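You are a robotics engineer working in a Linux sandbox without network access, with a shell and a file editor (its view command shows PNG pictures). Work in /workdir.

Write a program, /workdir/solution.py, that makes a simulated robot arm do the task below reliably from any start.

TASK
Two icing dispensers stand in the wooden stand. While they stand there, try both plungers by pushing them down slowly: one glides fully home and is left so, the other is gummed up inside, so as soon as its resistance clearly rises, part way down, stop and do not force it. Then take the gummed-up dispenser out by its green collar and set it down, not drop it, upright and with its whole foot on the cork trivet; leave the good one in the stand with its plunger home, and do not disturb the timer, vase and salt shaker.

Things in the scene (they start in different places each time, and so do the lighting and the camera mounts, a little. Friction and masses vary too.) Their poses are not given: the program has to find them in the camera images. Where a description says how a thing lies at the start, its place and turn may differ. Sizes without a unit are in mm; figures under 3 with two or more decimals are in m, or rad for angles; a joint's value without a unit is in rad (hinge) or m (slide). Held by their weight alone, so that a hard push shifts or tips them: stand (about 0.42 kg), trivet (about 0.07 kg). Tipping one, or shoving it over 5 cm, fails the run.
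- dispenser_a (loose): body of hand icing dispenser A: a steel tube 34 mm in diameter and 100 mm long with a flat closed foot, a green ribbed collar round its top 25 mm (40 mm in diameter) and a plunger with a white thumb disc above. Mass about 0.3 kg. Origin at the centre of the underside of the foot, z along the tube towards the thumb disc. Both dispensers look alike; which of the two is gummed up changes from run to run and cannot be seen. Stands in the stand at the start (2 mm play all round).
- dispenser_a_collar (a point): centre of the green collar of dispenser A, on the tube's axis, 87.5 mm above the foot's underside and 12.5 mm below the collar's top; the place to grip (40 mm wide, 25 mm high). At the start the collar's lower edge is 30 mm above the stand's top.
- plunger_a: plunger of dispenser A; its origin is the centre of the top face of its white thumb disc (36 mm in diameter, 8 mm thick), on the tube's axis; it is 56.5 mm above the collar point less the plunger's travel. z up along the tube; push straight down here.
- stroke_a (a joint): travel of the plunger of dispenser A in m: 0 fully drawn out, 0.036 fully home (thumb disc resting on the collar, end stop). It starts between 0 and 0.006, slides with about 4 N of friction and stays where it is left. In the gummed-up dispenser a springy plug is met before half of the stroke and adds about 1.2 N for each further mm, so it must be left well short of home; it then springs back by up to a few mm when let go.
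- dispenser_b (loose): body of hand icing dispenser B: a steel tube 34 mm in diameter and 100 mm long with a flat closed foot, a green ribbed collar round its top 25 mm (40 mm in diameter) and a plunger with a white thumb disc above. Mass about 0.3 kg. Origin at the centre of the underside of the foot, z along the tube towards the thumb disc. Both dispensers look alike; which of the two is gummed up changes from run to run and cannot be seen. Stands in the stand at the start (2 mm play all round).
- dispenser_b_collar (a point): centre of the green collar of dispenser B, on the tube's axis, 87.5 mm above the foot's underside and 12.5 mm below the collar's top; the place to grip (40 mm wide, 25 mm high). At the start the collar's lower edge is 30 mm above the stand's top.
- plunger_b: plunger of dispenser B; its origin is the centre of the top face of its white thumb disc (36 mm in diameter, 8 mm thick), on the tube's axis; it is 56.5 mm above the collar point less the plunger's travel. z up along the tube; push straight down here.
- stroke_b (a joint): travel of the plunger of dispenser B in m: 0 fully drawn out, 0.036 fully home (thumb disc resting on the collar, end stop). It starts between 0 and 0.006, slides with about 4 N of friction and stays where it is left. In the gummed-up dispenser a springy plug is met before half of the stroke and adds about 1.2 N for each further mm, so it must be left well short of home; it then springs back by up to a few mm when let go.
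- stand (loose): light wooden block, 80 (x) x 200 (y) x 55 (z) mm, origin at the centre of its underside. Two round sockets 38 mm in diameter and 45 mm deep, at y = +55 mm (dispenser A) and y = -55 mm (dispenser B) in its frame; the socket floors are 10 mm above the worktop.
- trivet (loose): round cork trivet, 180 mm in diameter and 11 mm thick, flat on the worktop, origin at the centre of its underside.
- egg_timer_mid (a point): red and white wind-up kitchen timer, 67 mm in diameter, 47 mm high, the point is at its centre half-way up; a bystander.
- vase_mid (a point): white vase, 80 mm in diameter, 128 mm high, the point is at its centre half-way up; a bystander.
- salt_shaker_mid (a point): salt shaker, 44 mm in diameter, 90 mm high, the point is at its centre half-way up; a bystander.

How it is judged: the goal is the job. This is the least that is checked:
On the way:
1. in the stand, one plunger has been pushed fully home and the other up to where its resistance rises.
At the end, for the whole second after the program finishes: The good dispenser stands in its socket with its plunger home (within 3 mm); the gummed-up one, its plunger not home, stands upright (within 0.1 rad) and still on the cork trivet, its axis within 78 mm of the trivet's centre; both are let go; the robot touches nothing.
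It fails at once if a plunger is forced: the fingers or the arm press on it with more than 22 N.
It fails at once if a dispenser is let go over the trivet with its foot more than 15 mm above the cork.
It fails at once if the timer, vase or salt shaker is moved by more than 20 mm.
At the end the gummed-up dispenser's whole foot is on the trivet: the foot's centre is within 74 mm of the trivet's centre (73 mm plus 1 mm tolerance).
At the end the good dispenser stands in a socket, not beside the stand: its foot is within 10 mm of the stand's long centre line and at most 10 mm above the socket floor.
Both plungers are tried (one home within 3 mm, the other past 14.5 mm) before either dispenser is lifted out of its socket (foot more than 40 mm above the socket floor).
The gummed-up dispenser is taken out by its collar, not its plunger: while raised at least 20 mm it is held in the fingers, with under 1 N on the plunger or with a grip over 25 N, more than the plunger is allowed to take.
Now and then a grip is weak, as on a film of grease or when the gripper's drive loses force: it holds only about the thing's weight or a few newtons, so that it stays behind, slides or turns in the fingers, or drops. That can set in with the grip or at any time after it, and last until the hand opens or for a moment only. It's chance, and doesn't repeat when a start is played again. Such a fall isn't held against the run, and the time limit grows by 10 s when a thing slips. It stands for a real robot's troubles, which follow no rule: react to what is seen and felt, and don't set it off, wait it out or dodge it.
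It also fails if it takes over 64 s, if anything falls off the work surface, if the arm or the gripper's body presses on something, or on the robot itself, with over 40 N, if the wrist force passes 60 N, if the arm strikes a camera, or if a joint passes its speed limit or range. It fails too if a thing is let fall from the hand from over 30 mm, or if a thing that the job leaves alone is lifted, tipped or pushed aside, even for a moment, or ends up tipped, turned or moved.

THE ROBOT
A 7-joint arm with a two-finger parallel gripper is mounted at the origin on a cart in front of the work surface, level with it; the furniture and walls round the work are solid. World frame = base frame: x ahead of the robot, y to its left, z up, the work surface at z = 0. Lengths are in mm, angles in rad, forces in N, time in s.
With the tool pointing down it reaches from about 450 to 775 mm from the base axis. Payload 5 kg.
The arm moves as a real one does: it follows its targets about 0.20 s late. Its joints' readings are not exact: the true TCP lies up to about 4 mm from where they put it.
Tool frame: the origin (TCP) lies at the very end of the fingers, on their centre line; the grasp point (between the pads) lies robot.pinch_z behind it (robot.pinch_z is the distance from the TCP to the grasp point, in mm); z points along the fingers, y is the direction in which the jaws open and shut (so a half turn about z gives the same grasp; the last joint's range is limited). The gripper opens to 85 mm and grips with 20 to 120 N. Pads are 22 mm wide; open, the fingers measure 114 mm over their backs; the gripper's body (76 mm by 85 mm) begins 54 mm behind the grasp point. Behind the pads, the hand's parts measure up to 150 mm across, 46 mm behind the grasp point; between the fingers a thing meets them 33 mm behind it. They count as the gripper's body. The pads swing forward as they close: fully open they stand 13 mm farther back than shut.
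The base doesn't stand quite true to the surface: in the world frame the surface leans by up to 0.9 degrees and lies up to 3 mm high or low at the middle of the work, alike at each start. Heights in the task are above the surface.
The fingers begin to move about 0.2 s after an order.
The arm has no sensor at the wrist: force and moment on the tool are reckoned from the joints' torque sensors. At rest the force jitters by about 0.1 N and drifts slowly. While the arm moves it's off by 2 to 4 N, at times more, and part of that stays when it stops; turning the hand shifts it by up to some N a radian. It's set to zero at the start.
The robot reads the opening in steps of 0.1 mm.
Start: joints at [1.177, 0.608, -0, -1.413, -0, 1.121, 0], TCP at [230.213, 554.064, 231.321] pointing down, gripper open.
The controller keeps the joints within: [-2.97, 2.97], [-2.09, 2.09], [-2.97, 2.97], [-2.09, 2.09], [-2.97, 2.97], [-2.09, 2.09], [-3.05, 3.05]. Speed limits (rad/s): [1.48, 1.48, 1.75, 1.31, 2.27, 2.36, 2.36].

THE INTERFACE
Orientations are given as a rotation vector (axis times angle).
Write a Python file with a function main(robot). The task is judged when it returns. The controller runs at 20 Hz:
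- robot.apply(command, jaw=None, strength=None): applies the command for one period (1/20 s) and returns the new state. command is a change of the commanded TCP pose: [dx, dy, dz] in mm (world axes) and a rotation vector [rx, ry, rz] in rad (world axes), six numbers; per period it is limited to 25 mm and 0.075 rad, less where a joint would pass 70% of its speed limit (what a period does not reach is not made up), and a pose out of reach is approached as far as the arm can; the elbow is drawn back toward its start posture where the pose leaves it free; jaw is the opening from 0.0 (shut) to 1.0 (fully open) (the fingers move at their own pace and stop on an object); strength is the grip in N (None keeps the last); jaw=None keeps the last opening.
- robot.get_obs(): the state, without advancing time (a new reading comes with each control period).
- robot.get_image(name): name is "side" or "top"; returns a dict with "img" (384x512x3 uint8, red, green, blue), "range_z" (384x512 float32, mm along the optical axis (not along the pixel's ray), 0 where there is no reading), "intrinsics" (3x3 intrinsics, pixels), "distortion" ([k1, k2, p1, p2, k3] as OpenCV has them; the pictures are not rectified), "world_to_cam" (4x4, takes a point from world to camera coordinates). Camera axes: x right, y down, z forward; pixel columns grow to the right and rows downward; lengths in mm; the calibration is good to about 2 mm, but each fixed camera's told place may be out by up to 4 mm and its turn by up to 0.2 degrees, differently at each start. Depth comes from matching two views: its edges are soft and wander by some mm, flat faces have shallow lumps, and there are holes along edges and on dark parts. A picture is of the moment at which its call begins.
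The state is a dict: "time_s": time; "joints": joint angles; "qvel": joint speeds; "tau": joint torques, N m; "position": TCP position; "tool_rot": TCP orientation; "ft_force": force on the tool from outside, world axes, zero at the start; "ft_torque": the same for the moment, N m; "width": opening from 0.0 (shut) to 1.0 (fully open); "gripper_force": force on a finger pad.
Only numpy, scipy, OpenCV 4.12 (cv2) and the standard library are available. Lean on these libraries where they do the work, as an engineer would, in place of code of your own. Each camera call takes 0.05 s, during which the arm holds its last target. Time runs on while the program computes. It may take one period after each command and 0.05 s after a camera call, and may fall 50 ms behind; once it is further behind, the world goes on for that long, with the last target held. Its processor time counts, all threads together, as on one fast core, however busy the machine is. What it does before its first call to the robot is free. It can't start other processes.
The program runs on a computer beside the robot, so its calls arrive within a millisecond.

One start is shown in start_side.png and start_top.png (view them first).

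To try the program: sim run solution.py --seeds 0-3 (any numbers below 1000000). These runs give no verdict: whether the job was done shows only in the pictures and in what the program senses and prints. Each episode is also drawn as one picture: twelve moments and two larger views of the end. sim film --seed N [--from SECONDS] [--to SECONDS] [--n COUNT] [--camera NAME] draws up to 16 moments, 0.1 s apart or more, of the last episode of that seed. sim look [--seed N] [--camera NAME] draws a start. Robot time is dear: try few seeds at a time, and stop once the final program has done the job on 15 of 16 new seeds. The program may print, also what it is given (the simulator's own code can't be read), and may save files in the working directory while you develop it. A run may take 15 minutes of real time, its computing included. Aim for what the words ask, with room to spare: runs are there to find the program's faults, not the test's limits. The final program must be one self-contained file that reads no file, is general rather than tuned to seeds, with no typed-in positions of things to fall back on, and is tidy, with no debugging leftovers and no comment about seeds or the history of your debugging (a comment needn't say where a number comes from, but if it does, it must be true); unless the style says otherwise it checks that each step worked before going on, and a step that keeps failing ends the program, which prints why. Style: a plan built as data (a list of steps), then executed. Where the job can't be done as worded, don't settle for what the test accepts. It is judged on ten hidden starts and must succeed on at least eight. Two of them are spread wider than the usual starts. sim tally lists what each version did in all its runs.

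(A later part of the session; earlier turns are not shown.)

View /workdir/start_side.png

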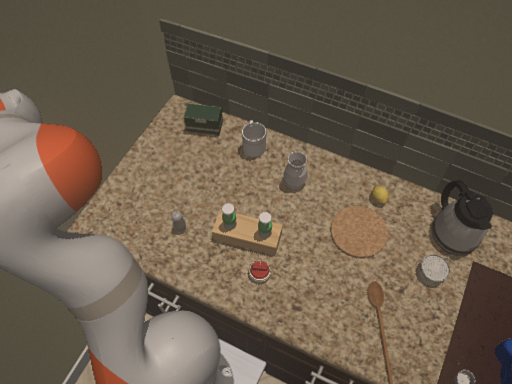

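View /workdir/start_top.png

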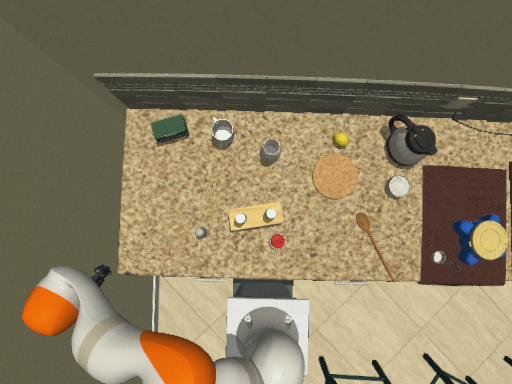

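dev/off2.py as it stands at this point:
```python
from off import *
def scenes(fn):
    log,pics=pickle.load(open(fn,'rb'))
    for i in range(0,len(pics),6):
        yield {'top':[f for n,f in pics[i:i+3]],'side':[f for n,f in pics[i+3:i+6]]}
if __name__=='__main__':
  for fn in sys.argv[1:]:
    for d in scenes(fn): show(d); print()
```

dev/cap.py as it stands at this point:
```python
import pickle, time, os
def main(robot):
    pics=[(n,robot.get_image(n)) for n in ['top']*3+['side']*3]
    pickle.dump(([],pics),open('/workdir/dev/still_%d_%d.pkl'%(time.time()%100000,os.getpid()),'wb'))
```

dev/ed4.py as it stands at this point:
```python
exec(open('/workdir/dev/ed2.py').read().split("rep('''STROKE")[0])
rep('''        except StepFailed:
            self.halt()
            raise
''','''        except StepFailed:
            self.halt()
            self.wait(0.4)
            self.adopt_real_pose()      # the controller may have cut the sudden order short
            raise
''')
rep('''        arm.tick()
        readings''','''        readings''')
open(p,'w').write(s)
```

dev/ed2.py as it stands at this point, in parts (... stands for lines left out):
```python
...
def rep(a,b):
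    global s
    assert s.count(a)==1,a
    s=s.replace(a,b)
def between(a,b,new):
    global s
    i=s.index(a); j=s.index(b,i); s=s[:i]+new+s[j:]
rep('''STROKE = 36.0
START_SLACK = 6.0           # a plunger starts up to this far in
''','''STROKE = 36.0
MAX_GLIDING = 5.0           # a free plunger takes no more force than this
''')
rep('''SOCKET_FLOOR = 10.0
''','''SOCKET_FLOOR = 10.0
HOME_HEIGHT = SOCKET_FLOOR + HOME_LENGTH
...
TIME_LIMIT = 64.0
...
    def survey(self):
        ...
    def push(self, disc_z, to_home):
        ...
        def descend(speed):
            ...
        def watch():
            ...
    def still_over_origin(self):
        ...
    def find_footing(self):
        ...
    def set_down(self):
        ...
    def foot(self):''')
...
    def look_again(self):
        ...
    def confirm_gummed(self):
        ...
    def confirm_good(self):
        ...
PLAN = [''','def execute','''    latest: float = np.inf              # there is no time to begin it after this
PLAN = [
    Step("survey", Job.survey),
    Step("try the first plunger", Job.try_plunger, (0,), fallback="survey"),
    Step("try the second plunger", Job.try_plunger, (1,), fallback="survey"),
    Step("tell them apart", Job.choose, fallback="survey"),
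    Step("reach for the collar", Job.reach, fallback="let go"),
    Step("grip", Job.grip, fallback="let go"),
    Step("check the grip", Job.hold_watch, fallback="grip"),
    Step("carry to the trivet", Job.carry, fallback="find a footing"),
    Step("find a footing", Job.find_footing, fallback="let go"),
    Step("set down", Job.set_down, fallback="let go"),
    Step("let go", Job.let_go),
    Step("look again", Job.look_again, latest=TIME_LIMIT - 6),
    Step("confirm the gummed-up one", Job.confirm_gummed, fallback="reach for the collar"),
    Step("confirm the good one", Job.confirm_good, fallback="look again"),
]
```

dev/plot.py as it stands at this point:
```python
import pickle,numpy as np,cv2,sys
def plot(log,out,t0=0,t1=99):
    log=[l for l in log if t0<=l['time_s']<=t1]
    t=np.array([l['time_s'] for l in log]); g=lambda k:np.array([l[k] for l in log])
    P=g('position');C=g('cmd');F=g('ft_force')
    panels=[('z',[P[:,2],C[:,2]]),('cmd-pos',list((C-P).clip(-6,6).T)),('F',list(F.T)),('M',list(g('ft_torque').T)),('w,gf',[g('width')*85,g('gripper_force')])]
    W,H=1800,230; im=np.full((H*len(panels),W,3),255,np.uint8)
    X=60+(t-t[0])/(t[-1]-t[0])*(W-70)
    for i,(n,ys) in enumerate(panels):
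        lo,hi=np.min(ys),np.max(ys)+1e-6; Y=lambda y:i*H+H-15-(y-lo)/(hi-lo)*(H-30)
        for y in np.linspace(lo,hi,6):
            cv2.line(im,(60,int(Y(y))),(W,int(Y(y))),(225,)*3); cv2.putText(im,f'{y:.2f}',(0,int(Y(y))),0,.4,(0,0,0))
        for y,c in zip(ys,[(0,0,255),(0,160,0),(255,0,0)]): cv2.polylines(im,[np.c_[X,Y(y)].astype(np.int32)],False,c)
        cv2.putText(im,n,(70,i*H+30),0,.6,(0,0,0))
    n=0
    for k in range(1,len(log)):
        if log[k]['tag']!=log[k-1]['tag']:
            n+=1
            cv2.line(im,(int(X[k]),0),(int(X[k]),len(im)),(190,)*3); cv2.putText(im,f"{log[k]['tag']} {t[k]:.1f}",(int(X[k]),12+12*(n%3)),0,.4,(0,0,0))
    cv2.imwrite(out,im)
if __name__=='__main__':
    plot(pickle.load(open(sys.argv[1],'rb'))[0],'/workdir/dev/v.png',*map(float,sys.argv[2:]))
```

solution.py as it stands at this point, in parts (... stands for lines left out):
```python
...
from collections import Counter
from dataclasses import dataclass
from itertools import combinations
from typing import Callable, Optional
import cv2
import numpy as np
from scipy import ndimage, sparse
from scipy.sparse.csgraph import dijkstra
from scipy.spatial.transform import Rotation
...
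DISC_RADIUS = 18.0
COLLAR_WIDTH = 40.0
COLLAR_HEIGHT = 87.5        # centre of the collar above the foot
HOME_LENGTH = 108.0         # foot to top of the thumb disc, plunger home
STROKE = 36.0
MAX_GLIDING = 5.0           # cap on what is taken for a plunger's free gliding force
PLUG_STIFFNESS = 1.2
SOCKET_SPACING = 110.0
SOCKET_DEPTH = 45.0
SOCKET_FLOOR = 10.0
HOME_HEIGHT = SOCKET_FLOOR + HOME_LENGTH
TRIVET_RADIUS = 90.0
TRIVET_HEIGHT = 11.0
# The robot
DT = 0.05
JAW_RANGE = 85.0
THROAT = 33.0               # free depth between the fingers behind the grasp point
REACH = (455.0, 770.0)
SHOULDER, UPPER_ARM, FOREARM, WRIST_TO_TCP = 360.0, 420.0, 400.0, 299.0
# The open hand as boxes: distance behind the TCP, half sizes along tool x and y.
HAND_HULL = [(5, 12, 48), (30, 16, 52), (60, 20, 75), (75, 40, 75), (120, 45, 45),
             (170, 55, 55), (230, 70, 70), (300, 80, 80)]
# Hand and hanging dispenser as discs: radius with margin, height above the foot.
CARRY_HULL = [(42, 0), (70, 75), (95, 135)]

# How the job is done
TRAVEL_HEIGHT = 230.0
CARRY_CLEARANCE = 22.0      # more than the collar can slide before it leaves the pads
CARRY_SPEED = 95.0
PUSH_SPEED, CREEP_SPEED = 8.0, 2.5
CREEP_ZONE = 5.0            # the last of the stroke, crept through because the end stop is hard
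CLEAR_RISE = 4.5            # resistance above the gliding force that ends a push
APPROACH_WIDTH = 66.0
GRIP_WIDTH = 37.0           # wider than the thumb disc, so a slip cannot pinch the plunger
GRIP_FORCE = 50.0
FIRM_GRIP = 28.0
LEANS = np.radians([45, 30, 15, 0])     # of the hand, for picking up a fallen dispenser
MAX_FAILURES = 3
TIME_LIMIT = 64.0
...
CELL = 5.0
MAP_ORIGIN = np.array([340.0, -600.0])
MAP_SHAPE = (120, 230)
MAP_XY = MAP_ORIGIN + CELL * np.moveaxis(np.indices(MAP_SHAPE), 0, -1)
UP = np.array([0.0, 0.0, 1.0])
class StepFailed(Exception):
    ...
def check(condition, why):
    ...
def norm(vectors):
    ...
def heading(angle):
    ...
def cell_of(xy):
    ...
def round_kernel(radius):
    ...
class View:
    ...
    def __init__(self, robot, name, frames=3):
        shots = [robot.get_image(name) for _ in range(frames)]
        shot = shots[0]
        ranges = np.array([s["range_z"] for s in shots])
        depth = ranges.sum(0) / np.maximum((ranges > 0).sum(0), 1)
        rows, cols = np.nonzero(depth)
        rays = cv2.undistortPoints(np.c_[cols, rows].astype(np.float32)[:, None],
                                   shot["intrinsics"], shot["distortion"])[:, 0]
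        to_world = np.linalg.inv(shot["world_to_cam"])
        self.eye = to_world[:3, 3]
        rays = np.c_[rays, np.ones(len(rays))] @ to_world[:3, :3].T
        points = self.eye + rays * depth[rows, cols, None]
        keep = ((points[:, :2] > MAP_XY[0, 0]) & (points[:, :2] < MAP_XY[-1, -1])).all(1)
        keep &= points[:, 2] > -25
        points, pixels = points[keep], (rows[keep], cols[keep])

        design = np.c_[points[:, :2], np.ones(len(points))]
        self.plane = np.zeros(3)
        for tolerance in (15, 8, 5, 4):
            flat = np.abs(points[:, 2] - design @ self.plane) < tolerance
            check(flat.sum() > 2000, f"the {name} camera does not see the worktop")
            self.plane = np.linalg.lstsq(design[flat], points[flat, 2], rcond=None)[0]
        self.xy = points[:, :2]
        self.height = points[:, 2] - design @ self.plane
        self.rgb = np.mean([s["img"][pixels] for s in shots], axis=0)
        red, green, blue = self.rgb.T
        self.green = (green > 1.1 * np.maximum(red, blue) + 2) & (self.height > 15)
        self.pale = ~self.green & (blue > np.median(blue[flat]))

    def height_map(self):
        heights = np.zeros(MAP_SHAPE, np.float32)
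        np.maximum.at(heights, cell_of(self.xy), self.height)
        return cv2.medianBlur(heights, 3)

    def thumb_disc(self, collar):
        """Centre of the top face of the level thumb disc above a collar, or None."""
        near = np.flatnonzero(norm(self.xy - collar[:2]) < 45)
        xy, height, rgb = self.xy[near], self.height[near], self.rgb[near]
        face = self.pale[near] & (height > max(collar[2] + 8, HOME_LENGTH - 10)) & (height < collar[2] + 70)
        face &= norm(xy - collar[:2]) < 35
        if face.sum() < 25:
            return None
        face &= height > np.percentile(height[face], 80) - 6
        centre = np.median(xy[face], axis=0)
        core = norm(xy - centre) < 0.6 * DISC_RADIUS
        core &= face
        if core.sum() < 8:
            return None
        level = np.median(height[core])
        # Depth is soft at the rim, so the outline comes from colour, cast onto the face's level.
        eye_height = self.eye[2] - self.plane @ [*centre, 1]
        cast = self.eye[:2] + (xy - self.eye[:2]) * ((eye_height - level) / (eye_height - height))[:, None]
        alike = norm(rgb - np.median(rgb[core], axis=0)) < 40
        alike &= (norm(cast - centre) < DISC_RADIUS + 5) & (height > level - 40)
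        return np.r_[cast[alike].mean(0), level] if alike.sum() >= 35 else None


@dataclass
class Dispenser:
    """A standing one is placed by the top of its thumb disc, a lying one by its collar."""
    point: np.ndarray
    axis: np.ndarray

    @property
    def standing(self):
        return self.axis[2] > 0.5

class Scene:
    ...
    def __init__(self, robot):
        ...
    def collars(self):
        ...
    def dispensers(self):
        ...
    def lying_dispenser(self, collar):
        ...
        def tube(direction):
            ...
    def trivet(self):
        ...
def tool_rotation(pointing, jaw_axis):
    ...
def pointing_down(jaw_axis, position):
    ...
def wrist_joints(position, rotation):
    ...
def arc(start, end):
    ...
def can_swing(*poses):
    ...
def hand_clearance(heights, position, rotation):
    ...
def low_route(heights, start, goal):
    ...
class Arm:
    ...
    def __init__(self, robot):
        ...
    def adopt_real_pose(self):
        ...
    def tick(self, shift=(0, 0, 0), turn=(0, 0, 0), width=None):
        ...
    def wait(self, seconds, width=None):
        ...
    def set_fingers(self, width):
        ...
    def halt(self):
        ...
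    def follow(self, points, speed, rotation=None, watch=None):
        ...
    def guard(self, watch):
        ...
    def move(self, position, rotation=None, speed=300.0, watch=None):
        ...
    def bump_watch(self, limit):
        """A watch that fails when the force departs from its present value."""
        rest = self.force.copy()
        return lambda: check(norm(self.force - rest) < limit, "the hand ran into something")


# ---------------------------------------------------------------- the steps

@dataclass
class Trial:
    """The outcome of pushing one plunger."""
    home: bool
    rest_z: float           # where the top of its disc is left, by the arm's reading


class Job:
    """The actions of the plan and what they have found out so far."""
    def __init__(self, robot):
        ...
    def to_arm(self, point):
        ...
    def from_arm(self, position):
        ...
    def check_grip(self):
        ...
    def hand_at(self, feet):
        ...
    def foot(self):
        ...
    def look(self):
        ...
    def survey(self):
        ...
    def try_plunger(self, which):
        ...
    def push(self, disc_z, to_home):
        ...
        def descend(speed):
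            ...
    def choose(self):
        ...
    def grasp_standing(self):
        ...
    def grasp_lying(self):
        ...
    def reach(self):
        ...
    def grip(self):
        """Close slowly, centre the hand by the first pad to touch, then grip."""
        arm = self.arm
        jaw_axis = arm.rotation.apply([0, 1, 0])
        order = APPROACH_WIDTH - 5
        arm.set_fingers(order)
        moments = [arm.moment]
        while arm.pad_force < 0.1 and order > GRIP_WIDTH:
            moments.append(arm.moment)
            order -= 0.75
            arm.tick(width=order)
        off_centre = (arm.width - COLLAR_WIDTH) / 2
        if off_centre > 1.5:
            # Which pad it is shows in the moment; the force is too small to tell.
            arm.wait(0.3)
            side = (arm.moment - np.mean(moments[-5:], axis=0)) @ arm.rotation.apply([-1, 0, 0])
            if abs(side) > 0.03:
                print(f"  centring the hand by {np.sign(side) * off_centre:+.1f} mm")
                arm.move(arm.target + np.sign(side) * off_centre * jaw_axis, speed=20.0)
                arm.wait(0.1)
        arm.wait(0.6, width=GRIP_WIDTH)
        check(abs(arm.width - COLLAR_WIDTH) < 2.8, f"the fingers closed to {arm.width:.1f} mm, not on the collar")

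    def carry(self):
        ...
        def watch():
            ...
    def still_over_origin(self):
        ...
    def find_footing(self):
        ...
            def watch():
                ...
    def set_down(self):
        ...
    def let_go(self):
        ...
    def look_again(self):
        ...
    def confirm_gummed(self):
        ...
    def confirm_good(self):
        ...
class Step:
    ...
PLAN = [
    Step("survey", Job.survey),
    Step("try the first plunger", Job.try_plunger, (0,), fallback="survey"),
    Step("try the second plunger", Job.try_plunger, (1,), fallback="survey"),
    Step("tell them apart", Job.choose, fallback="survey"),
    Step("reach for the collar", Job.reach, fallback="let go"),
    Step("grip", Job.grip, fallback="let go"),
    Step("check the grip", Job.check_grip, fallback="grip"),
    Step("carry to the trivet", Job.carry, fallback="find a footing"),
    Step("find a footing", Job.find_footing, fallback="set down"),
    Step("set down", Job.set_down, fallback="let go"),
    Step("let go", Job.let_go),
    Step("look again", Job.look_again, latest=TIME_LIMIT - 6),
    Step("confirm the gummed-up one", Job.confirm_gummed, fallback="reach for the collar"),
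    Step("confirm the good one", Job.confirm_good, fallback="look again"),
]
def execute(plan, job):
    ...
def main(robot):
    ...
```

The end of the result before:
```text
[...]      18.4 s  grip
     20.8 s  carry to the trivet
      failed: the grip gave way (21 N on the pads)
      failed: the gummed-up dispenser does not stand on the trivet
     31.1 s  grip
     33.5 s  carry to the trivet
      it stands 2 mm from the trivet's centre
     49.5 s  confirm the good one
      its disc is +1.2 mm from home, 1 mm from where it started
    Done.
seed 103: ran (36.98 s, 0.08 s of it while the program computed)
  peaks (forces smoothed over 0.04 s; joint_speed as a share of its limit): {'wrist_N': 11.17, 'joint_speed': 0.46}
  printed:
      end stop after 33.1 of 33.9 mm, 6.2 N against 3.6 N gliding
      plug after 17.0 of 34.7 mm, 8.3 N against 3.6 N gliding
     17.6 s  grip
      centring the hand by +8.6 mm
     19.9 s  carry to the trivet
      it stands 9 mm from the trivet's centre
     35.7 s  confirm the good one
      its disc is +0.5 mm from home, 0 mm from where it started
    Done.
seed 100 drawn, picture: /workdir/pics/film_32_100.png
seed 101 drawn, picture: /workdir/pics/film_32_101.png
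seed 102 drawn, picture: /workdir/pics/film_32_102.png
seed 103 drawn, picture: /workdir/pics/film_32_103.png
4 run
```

```bash
cd /workdir; sim film --seed 102 --from 20.6 --to 25.5 --n 12 --camera side; sim tally | tail -8
```

View /workdir/pics/film_32_102.png

```text
picture: /workdir/pics/part_1_102.png
version 5, dev/logged.py: 2 runs, on seeds 7-8; peak wrist force 11 N, highest fall 20 mm, largest shift of a thing to be left alone 378 mm
version 6, dev/logged.py: 1 runs, on seeds 7; peak wrist force 15 N, highest fall 44 mm, largest shift of a thing to be left alone 292 mm
version 7, dev/logged.py: 1 runs, on seeds 9; peak wrist force 11 N, highest fall 1 mm, largest shift of a thing to be left alone 178 mm
version 8, dev/logged.py: 1 runs, on seeds 10; peak wrist force 9 N, highest fall 11 mm, largest shift of a thing to be left alone 169 mm
version 9, dev/cap.py: 12 runs, on seeds 20-31; peak wrist force 0 N, highest fall 0 mm, largest shift of a thing to be left alone 1 mm
version 10, dev/logged.py: 1 runs, on seeds 7; peak wrist force 10 N, highest fall 21 mm, largest shift of a thing to be left alone 288 mm
version 11, dev/logged.py: 1 runs, on seeds 10; peak wrist force 14 N, highest fall 10 mm, largest shift of a thing to be left alone 355 mm
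version 12, solution.py as it stands: 4 runs, on seeds 100-103; peak wrist force 22 N, highest fall 0 mm, largest shift of a thing to be left alone 450 mm
```

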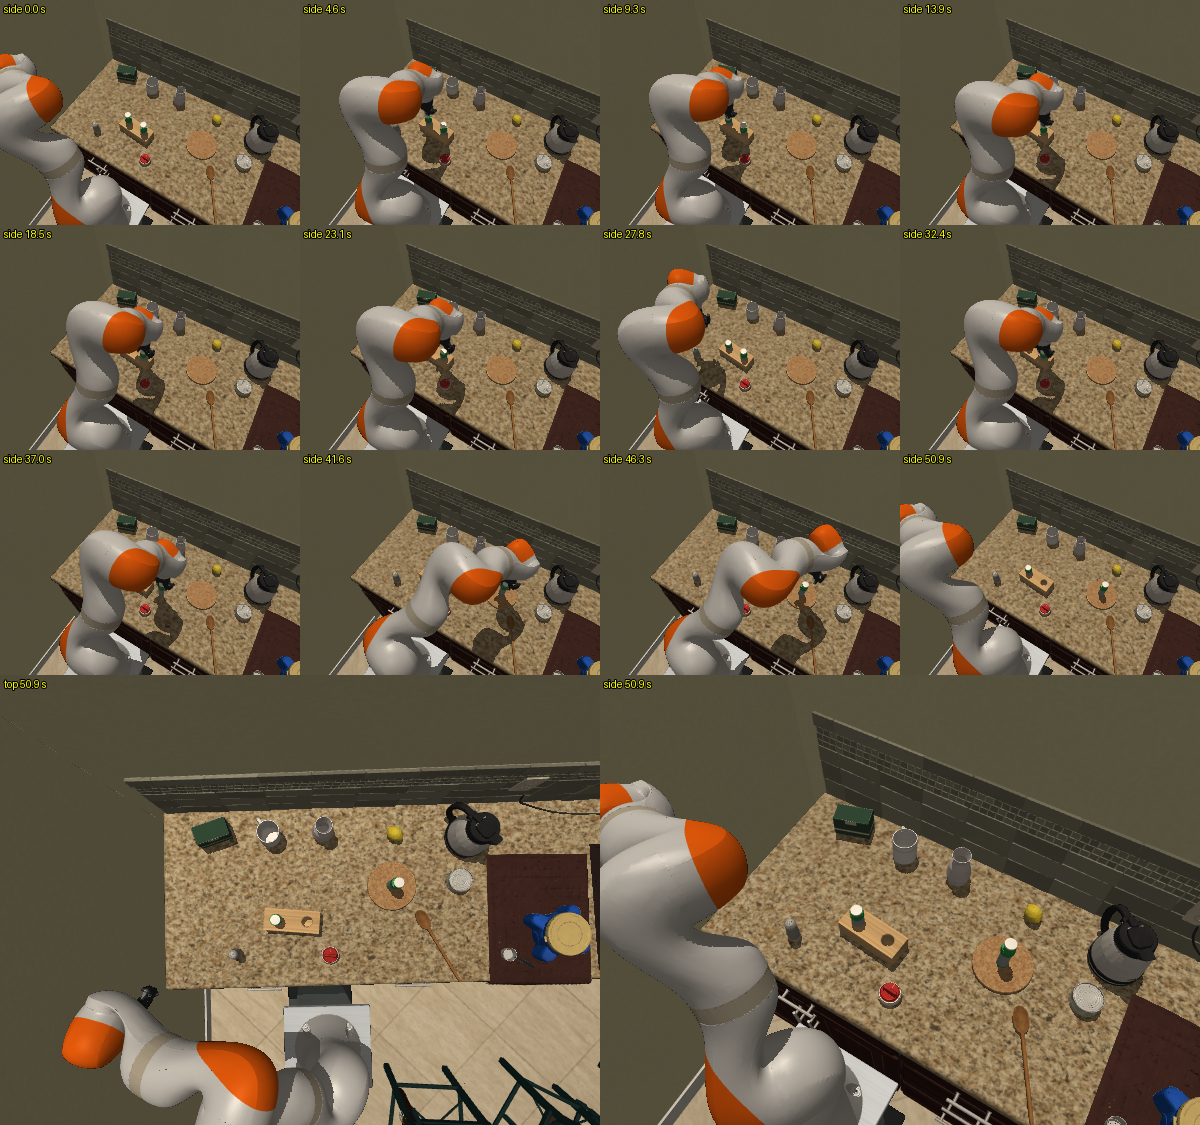

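```bash
cd /workdir; sim tally | head -5; cd dev; cat > moved.py <<'E'
from off2 import *
import glob
for fn in sorted(glob.glob('log_*')):
    ss=[S.Scene(Fake(d)) for d in scenes(fn)]
    a,b=ss[0],ss[-1]; A,B=a.dispensers(),b.dispensers()
    good=min(B,key=lambda d:min(S.norm((d.point-x.point)[:2]) for x in A))
    g0=max(A,key=lambda d:S.norm((d.point-good.point)[:2])); g1=[d for d in B if d is not good][0]
    # centroid shift of every other raised thing
    far=np.min([S.norm(S.MAP_XY-d.point[:2])-(75 if d.standing else 110) for d in A+B],0)>0
    L,n=S.ndimage.label(cv2.dilate(((a.heights>25)&(S.MAP_XY[...,0]<860)).astype(np.uint8),S.round_kernel(15)))
    sh=[]
    for i in range(1,n+1):
        m=L==i
        if far[m].mean()>.98 and (a.heights[m]>25).sum()>30: sh.append(S.norm(S.MAP_XY[m&(a.heights>25)].mean(0)-S.MAP_XY[m&(b.heights>25)].mean(0)))
    print(fn[:11],'carried',round(S.norm((g1.point-g0.point)[:2])),'others',np.round(sh,1),'trivet',S.norm(a.trivet()-b.trivet()))
E
OPENBLAS_NUM_THREADS=1 python3 moved.py
```

```text
version 1, dev/cap.py: 2 runs, on seeds 0-1; peak wrist force 0 N, highest fall 0 mm, largest shift of a thing to be left alone 0 mm
version 2, dev/ex1.py: 1 runs, on seeds 0; peak wrist force 13 N, highest fall 0 mm, largest shift of a thing to be left alone 60 mm
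version 3, dev/logged.py: 2 runs, on seeds 1-2; peak wrist force 13 N, highest fall 0 mm, largest shift of a thing to be left alone 296 mm
version 4, dev/logged.py: 4 runs, on seeds 3-6; peak wrist force 11 N, highest fall 0 mm, largest shift of a thing to be left alone 472 mm
version 5, dev/logged.py: 2 runs, on seeds 7-8; peak wrist force 11 N, highest fall 20 mm, largest shift of a thing to be left alone 378 mm
log_16969_1 carried 296 others [1.7 1.5 0.9 0.6 2.2 3.7 0.4 1.5] trivet 0.0
log_16987_1 carried 210 others [2.5 0.5 0.4 0.9 2.6 2.2 1.  0.7] trivet 0.0
log_17144_1 carried 314 others [1.5 0.6 0.3 4.  3.  1.1 1.4 1.1] trivet 0.0
log_17156_1 carried 418 others [1.4 1.3 0.5 1.5 0.2 3.  1.  0.4] trivet 0.0
log_17157_1 carried 471 others [0.6 0.9 1.5 0.6 1.8 0.9 1.2 0.2] trivet 0.0
log_17185_1 carried 353 others [0.1 0.7 0.8 0.3 1.3 3.6 0.4] trivet 5.0
log_17466_1 carried 159 others [0.6 0.6 1.2 0.6 2.7 0.9 0.8] trivet 0.0
log_17513_1 carried 375 others [0.5 1.8 1.3 1.3 0.5 1.  1.8 1.9] trivet 0.0
log_17728_1 carried 118 others [0.6 1.1 1.4 1.  3.8 1.2 0.3] trivet 0.0
log_17845_1 carried 178 others [1.  1.3 0.4 1.8 3.1 1.8 2.  1. ] trivet 0.0
log_17919_1 carried 167 others [2.2 0.8 0.5 1.3 4.4 1.1 0.7] trivet 0.0
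log_18271_1 carried 291 others [0.5 1.  1.5 0.4 3.3 1.1 0.8] trivet 0.0
log_18380_1 carried 354 others [2.6 1.1 1.6 1.3 5.9 0.3 2.4] trivet 0.0
```

```bash
cd /workdir; cat > dev/ed8.py <<'E'
exec(open('/workdir/dev/ed2.py').read().split("rep('''STROKE")[0])
rep("APPROACH_WIDTH = 66.0","APPROACH_WIDTH = 74.0")
rep("order = APPROACH_WIDTH - 5","order = APPROACH_WIDTH - 10")
rep("(5, 12, 48), (30, 16, 52)","(5, 12, 52), (30, 16, 56)")
open(p,'w').write(s)
E
python3 dev/ed8.py; cat > dev/r.sh <<'E'
sim run solution.py --seeds $1 | grep -v '^ *[0-9.]* s  \(survey\|tell\|try\|check\|find\|set\|let\|reach\|look\|confirm\|grip\|carry\)\|printed'
E
sh dev/r.sh 200-203; sh dev/r.sh 204-207
```

```text
seed 200: ran (37.65 s)
  peaks (forces smoothed over 0.04 s; joint_speed as a share of its limit): {'wrist_N': 10.34, 'joint_speed': 0.48}
      plug after 16.2 of 35.7 mm, 8.3 N against 3.6 N gliding
      end stop after 31.4 of 32.3 mm, 8.1 N against 3.6 N gliding
      it stands 2 mm from the trivet's centre
      its disc is +0.4 mm from home, 1 mm from where it started
    Done.
seed 201: ran (39.26 s, 0.06 s of it while the program computed)
  peaks (forces smoothed over 0.04 s; joint_speed as a share of its limit): {'wrist_N': 9.58, 'joint_speed': 0.46}
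      plug after 14.5 of 32.7 mm, 8.2 N against 3.6 N gliding
      end stop after 30.3 of 30.1 mm, 7.0 N against 3.6 N gliding
      centring the hand by +1.9 mm
      it stands 23 mm from the trivet's centre
      its disc is -0.8 mm from home, 0 mm from where it started
    Done.
seed 202: ran (38.65 s)
  peaks (forces smoothed over 0.04 s; joint_speed as a share of its limit): {'wrist_N': 12.49, 'joint_speed': 0.43}
      end stop after 32.8 of 33.4 mm, 6.3 N against 3.6 N gliding
      plug after 16.2 of 35.6 mm, 8.3 N against 3.6 N gliding
      centring the hand by +1.5 mm
      it stands 3 mm from the trivet's centre
      its disc is +1.0 mm from home, 0 mm from where it started
    Done.
seed 203: ran (37.55 s)
  peaks (forces smoothed over 0.04 s; joint_speed as a share of its limit): {'wrist_N': 8.67, 'joint_speed': 0.46}
      plug after 15.3 of 33.8 mm, 8.2 N against 3.6 N gliding
      end stop after 34.2 of 35.0 mm, 7.0 N against 3.6 N gliding
      it stands 2 mm from the trivet's centre
      its disc is +0.7 mm from home, 1 mm from where it started
    Done.
seed 200 drawn, picture: /workdir/pics/film_36_200.png
seed 201 drawn, picture: /workdir/pics/film_36_201.png
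seed 202 drawn, picture: /workdir/pics/film_36_202.png
seed 203 drawn, picture: /workdir/pics/film_36_203.png
4 run
seed 204: ran (57.4 s, 0.05 s of it while the program computed)
  peaks (forces smoothed over 0.04 s; joint_speed as a share of its limit): {'wrist_N': 18.33, 'joint_speed': 0.46}
      plug after 13.0 of 31.4 mm, 8.5 N against 3.6 N gliding
      end stop after 33.1 of 34.0 mm, 6.5 N against 3.6 N gliding
      failed: the grip gave way (21 N on the pads)
      failed: the gummed-up dispenser does not stand on the trivet
      it stands 3 mm from the trivet's centre
      its disc is +0.8 mm from home, 2 mm from where it started
    Done.
seed 205: ran (38.9 s, 0.05 s of it while the program computed)
  peaks (forces smoothed over 0.04 s; joint_speed as a share of its limit): {'wrist_N': 9.39, 'joint_speed': 0.43}
      plug after 11.8 of 29.6 mm, 8.3 N against 3.7 N gliding
      end stop after 32.8 of 33.9 mm, 6.7 N against 3.6 N gliding
      it stands 4 mm from the trivet's centre
      its disc is -0.0 mm from home, 2 mm from where it started
    Done.
seed 206: ran (39.1 s)
  peaks (forces smoothed over 0.04 s; joint_speed as a share of its limit): {'wrist_N': 9.27, 'joint_speed': 0.44}
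      plug after 13.4 of 32.2 mm, 8.4 N against 3.6 N gliding
      end stop after 30.4 of 30.7 mm, 7.6 N against 3.6 N gliding
      it stands 2 mm from the trivet's centre
      its disc is -0.4 mm from home, 0 mm from where it started
    Done.
seed 207: ran (38.86 s, 0.06 s of it while the program computed)
  peaks (forces smoothed over 0.04 s; joint_speed as a share of its limit): {'wrist_N': 11.71, 'joint_speed': 0.45}
      plug after 15.0 of 32.7 mm, 8.4 N against 3.6 N gliding
      end stop after 30.3 of 30.6 mm, 9.1 N against 3.6 N gliding
      centring the hand by +1.5 mm
      it stands 4 mm from the trivet's centre
      its disc is +0.3 mm from home, 0 mm from where it started
    Done.
seed 204 drawn, picture: /workdir/pics/film_40_204.png
seed 205 drawn, picture: /workdir/pics/film_40_205.png
seed 206 drawn, picture: /workdir/pics/film_40_206.png
seed 207 drawn, picture: /workdir/pics/film_40_207.png
4 run
```

```bash
cd /workdir; sh dev/r.sh 208-211; sh dev/r.sh 212-215; sim tally | tail -1
python3 - <<'E'
import cv2,glob,numpy as np
t=[]
for s in range(200,216):
    im=cv2.imread(glob.glob(f'/workdir/pics/film_*_{s}.png')[0]); c=cv2.resize(im[790:1050,800:1130],None,fx=1.4,fy=1.4)
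    cv2.putText(c,str(s),(5,22),0,.7,(255,255,255),2); t.append(c)
cv2.imwrite('/workdir/dev/v.png',np.vstack([np.hstack(t[i:i+4]) for i in range(0,16,4)]))
E
```

View /workdir/dev/v.png

```text
seed 208: ran (36.9 s, 0.05 s of it while the program computed)
  peaks (forces smoothed over 0.04 s; joint_speed as a share of its limit): {'wrist_N': 10.35, 'joint_speed': 0.46}
      plug after 12.9 of 31.1 mm, 8.2 N against 3.6 N gliding
      end stop after 31.5 of 31.0 mm, 6.6 N against 3.6 N gliding
      it stands 2 mm from the trivet's centre
      its disc is -0.6 mm from home, 1 mm from where it started
    Done.
seed 209: ran (36.33 s, 0.08 s of it while the program computed)
  peaks (forces smoothed over 0.04 s; joint_speed as a share of its limit): {'wrist_N': 10.4, 'joint_speed': 0.46}
      end stop after 31.3 of 30.5 mm, 7.7 N against 3.6 N gliding
      plug after 12.3 of 30.0 mm, 8.4 N against 3.7 N gliding
      it stands 0 mm from the trivet's centre
      its disc is -0.3 mm from home, 1 mm from where it started
    Done.
seed 210: ran (36.35 s)
  peaks (forces smoothed over 0.04 s; joint_speed as a share of its limit): {'wrist_N': 12.03, 'joint_speed': 0.49}
      end stop after 30.8 of 30.8 mm, 9.4 N against 3.6 N gliding
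      plug after 12.6 of 31.9 mm, 8.2 N against 3.6 N gliding
      centring the hand by -1.5 mm
      it stands 29 mm from the trivet's centre
      its disc is -0.5 mm from home, 1 mm from where it started
    Done.
seed 211: ran (38.7 s)
  peaks (forces smoothed over 0.04 s; joint_speed as a share of its limit): {'wrist_N': 8.81, 'joint_speed': 0.45}
      plug after 17.0 of 35.5 mm, 8.4 N against 3.6 N gliding
      end stop after 31.1 of 33.1 mm, 6.5 N against 3.6 N gliding
      it stands 2 mm from the trivet's centre
      its disc is +1.3 mm from home, 1 mm from where it started
    Done.
seed 208 drawn, picture: /workdir/pics/film_44_208.png
seed 209 drawn, picture: /workdir/pics/film_44_209.png
seed 210 drawn, picture: /workdir/pics/film_44_210.png
seed 211 drawn, picture: /workdir/pics/film_44_211.png
4 run
seed 212: ran (57.05 s)
  peaks (forces smoothed over 0.04 s; joint_speed as a share of its limit): {'wrist_N': 21.7, 'joint_speed': 0.49}
      plug after 16.9 of 34.1 mm, 8.5 N against 3.6 N gliding
      end stop after 31.3 of 31.9 mm, 7.7 N against 3.6 N gliding
      failed: the grip gave way (21 N on the pads)
      failed: the gummed-up dispenser does not stand on the trivet
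      it stands 5 mm from the trivet's centre
      its disc is +0.8 mm from home, 1 mm from where it started
    Done.
seed 213: ran (37.7 s)
  peaks (forces smoothed over 0.04 s; joint_speed as a share of its limit): {'wrist_N': 12.74, 'joint_speed': 0.41}
      plug after 17.0 of 35.0 mm, 8.5 N against 3.6 N gliding
      end stop after 31.0 of 32.0 mm, 9.1 N against 3.6 N gliding
      centring the hand by -2.6 mm
      it stands 1 mm from the trivet's centre
      its disc is +0.2 mm from home, 1 mm from where it started
    Done.
seed 214: ran (35.65 s, 0.05 s of it while the program computed)
  peaks (forces smoothed over 0.04 s; joint_speed as a share of its limit): {'wrist_N': 9.31, 'joint_speed': 0.48}
      end stop after 34.8 of 35.9 mm, 7.5 N against 3.6 N gliding
      plug after 17.7 of 34.4 mm, 8.3 N against 3.6 N gliding
      it stands 31 mm from the trivet's centre
      its disc is +0.5 mm from home, 1 mm from where it started
    Done.
seed 215: ran (38.4 s, 0.05 s of it while the program computed)
  peaks (forces smoothed over 0.04 s; joint_speed as a share of its limit): {'wrist_N': 9.14, 'joint_speed': 0.46}
      end stop after 35.1 of 36.6 mm, 7.2 N against 3.6 N gliding
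      plug after 14.9 of 32.7 mm, 8.3 N against 3.6 N gliding
      centring the hand by +3.7 mm
      it stands 6 mm from the trivet's centre
      its disc is +0.5 mm from home, 0 mm from where it started
    Done.
seed 212 drawn, picture: /workdir/pics/film_48_212.png
seed 213 drawn, picture: /workdir/pics/film_48_213.png
seed 214 drawn, picture: /workdir/pics/film_48_214.png
seed 215 drawn, picture: /workdir/pics/film_48_215.png
4 run
version 13, solution.py as it stands: 16 runs, on seeds 200-215; peak wrist force 22 N, highest fall 0 mm, largest shift of a thing to be left alone 580 mm
```

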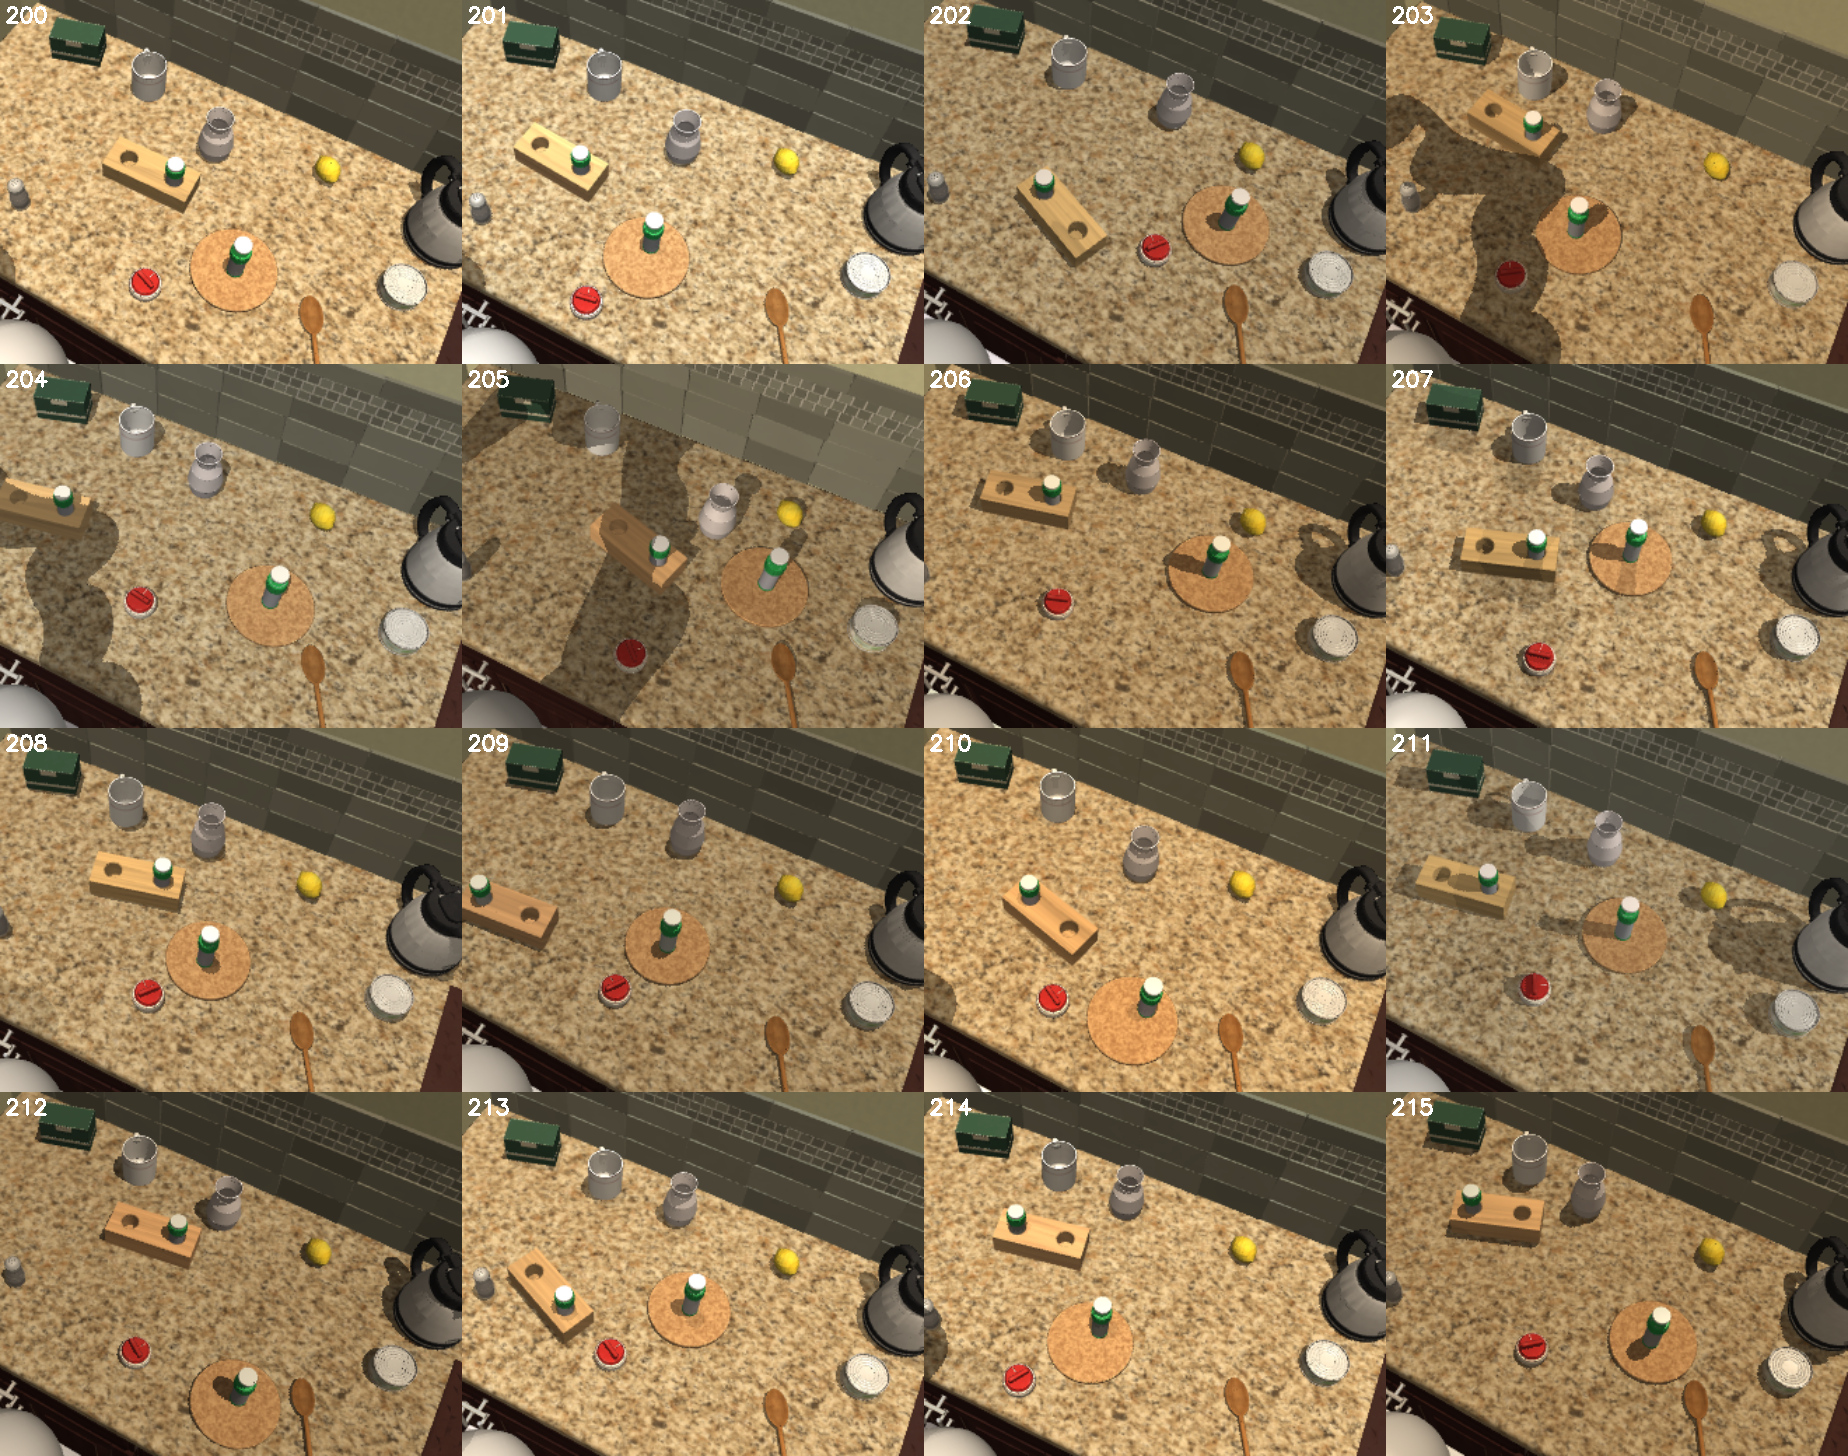

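```bash
cd /workdir; mkdir -p dev/old; mv dev/still_* dev/old/; sim run dev/cap.py --seeds 203-205 | tail -1; cd dev; cat > sh.py <<'E'
from off2 import *
import glob
rows=[]
for fn in sorted(glob.glob('still_*')):
    d=next(scenes(fn)); sc=S.Scene(Fake(d))
    rows.append(np.hstack([cv2.resize(d[n][0]['img'][120:280,130:330,::-1],None,fx=3,fy=3,interpolation=0) for n in('top','side')]))
    for c in sc.collars():
        for v in sc.views:
            p=v.thumb_disc(c); tb=v.rgb[(abs(v.height)<4),2]
            if p is None: print('none',c); continue
            m=(S.norm(v.xy-p[:2])<14)&(v.height>p[2]-6)
            print(fn[:11],p,'disc blue',np.percentile(v.rgb[m,2],[5,50,95]),'table blue',np.percentile(tb,[3,50]))
cv2.imwrite('v.png',np.vstack(rows))
E
python3 sh.py
```

View /workdir/dev/v.png

```text
3 run
still_19252 [537.6 -61.9 150.8] disc blue [183.5 187.3 190.4] table blue [54.7 86. ]
still_19252 [535.1 -59.4 153.2] disc blue [170.6 172.3 176.4] table blue [54.3 88. ]
still_19252 [568.1  44.5 148.7] disc blue [126.7 128.3 130.6] table blue [54.7 86. ]
still_19252 [563.9  45.6 146.2] disc blue [112.5 114.  116.2] table blue [54.3 88. ]
still_19253 [651.6 228.7 152.6] disc blue [203.  205.3 208. ] table blue [49.  92.7]
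still_19253 [653.2 220.2 149.6] disc blue [184.3 187.  191.3] table blue [47.7 91.3]
still_19253 [639.6 118.9 153. ] disc blue [203.7 206.  208.3] table blue [49.  92.7]
still_19253 [642.9 111.6 152. ] disc blue [185.7 187.8 192.2] table blue [47.7 91.3]
still_19253 [509.8 334.8 148.7] disc blue [226.5 228.7 231.3] table blue [ 66.  112.3]
still_19253 [504.  338.8 150.2] disc blue [208.7 210.7 214.6] table blue [ 62. 107.]
still_19253 [531.  226.5 151. ] disc blue [227.5 229.5 231.9] table blue [ 66.  112.3]
still_19253 [526.  229.9 152. ] disc blue [209.3 211.  216.2] table blue [ 62. 107.]
```

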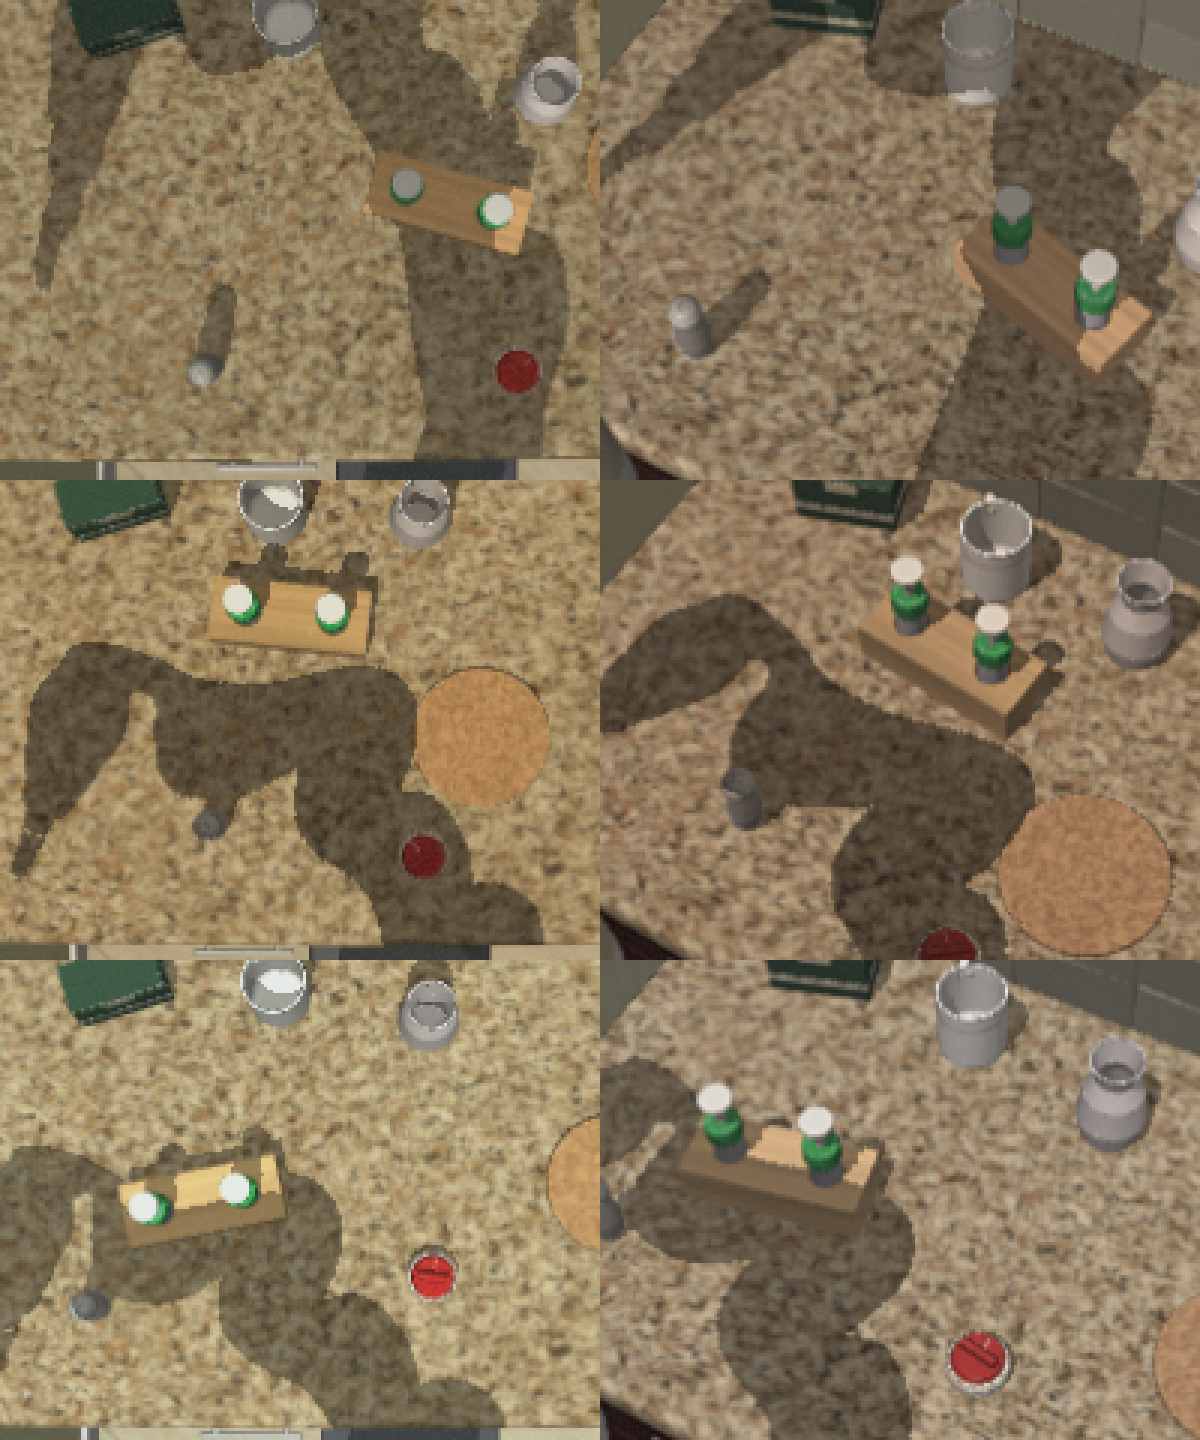

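```bash
cd /workdir; cp solution.py dev/sol_v13.py; cat > dev/ed9.py <<'E'
exec(open('/workdir/dev/ed2.py').read().split("rep('''STROKE")[0])
between('        self.rgb = np.mean','    def height_map','''        red, green, blue = np.mean([s["img"][pixels] for s in shots], axis=0).T
        self.green = (green > 1.1 * np.maximum(red, blue) + 2) & (self.height > 15)
        self.grey = ~self.green & (blue > 0.75 * red)       # white or steel, lit or shaded

''')
between('        near = np.flatnonzero','''

@dataclass
class Dispenser''','''        near = (norm(self.xy - collar[:2]) < 40) & (self.height < collar[2] + 70)
        xy, height = self.xy[near], self.height[near]
        face = self.grey[near] & (height > max(collar[2] + 8, HOME_LENGTH - 10))
        if face.sum() < 25:
            return None
        face &= height > np.percentile(height[face], 80) - 6
        centre = np.median(xy[face], axis=0)
        core = face & (norm(xy - centre) < 0.6 * DISC_RADIUS)
        if core.sum() < 8:
            return None
        level = np.median(height[core])
        # Depth sags at the rim, so the points are cast along their rays onto the face's level.
        eye_height = self.eye[2] - self.plane @ [*centre, 1]
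        cast = self.eye[:2] + (xy - self.eye[:2]) * ((eye_height - level) / (eye_height - height))[:, None]
        disc = self.grey[near] & (norm(cast - centre) < DISC_RADIUS + 4) & (height > level - 20)
        return np.r_[cast[disc].mean(0), level] if disc.sum() >= 35 else None
''')
rep("view.pale","view.grey")
rep('''        self.eye = to_world''','''        self.eye = to_world''')
open(p,'w').write(s)
E
python3 dev/ed9.py; cd dev; cat > cmp.py <<'E'
from off2 import *
import glob,copy,sol_v13 as O
def shade(d,mode):
    out={}
    for n in d:
        out[n]=[]
        for f in d[n]:
            im=f['img'].astype(float)
            if mode=='spots' or mode=='half':
                for p in P:
                    (u,v),=cv2.projectPoints(p[None],cv2.Rodrigues(f['world_to_cam'][:3,:3])[0],f['world_to_cam'][:3,3],f['intrinsics'],f['distortion'])[0][0].round().astype(int)
                    im[v-16:v+22,u-14:(u+14 if mode=='spots' else u+1)]*=.42
            out[n].append(dict(f,img=im.astype(np.uint8)))
    return out
res={}
for fn in sorted(glob.glob('log_*')+glob.glob('still_*')+glob.glob('old/still_*')):
  for k,d in enumerate(scenes(fn)):
    sc=O.Scene(Fake(d)); ref=sc.dispensers(); P=[r.point+[0,0,sc.plane@[*r.point[:2],1]] for r in ref]
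    for mode in('none','spots','half'):
      for name,M in(('old',O),('new',S)):
        ds=M.Scene(Fake(shade(d,mode))).dispensers(); R=res.setdefault((name,mode),dict(miss=0,e=[],sp=[]))
        if len(ds)!=2 or sorted(x.standing for x in ds)!=sorted(x.standing for x in ref): R['miss']+=1; continue
        R['e']+=[min((x.point-r.point for x in ds),key=S.norm) for r in ref]
        if k==0: R['sp'].append(S.norm((ds[0].point-ds[1].point)[:2]))
np.set_printoptions(precision=2)
for k,R in res.items():
    e=np.array(R['e'] or [[0,0,0]]); print(k,'miss',R['miss'],'n',len(e)//2,'mean',e.mean(0),'max',abs(e).max(0),'spacing %.2f %.2f'%(np.mean(R['sp'] or [0]),np.std(R['sp'] or [0])))
E
OPENBLAS_NUM_THREADS=1 python3 cmp.py
```

```text
('old', 'none') miss 0 n 54 mean [0. 0. 0.] max [0. 0. 0.] spacing 109.93 0.53
('new', 'none') miss 0 n 54 mean [-1.24 -0.51 -0.  ] max [2.48 2.3  0.21] spacing 109.57 0.99
('old', 'spots') miss 54 n 0 mean [0. 0. 0.] max [0 0 0] spacing 0.00 0.00
('new', 'spots') miss 0 n 54 mean [-1.27 -0.51  0.  ] max [2.48 2.35 0.21] spacing 109.55 0.98
('old', 'half') miss 36 n 18 mean [ 3.07 -6.44 -0.01] max [6.21 9.69 1.58] spacing 110.44 1.04
('new', 'half') miss 0 n 54 mean [-1.26 -0.5   0.  ] max [2.48 2.3  0.21] spacing 109.56 0.99
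```

```bash
cd /workdir; for t in 12 7; do sed -i -E "s/\(height > level - [0-9]+\)/(height > level - $t)/" solution.py; echo $t; (cd dev; OPENBLAS_NUM_THREADS=1 python3 cmp.py | grep new); done
```

```text
12
('new', 'none') miss 0 n 54 mean [-1.27 -0.53 -0.  ] max [2.53 2.71 0.21] spacing 109.41 1.16
('new', 'spots') miss 0 n 54 mean [-1.29 -0.54  0.  ] max [2.66 2.79 0.21] spacing 109.40 1.16
('new', 'half') miss 0 n 54 mean [-1.28 -0.53  0.  ] max [2.56 2.66 0.21] spacing 109.41 1.16
7
('new', 'none') miss 0 n 54 mean [-1.22 -0.53 -0.  ] max [2.82 3.36 0.21] spacing 109.76 1.36
('new', 'spots') miss 0 n 54 mean [-1.22 -0.53  0.  ] max [2.82 3.5  0.21] spacing 109.75 1.37
('new', 'half') miss 0 n 54 mean [-1.22 -0.53  0.  ] max [2.82 3.36 0.21] spacing 109.76 1.36
```

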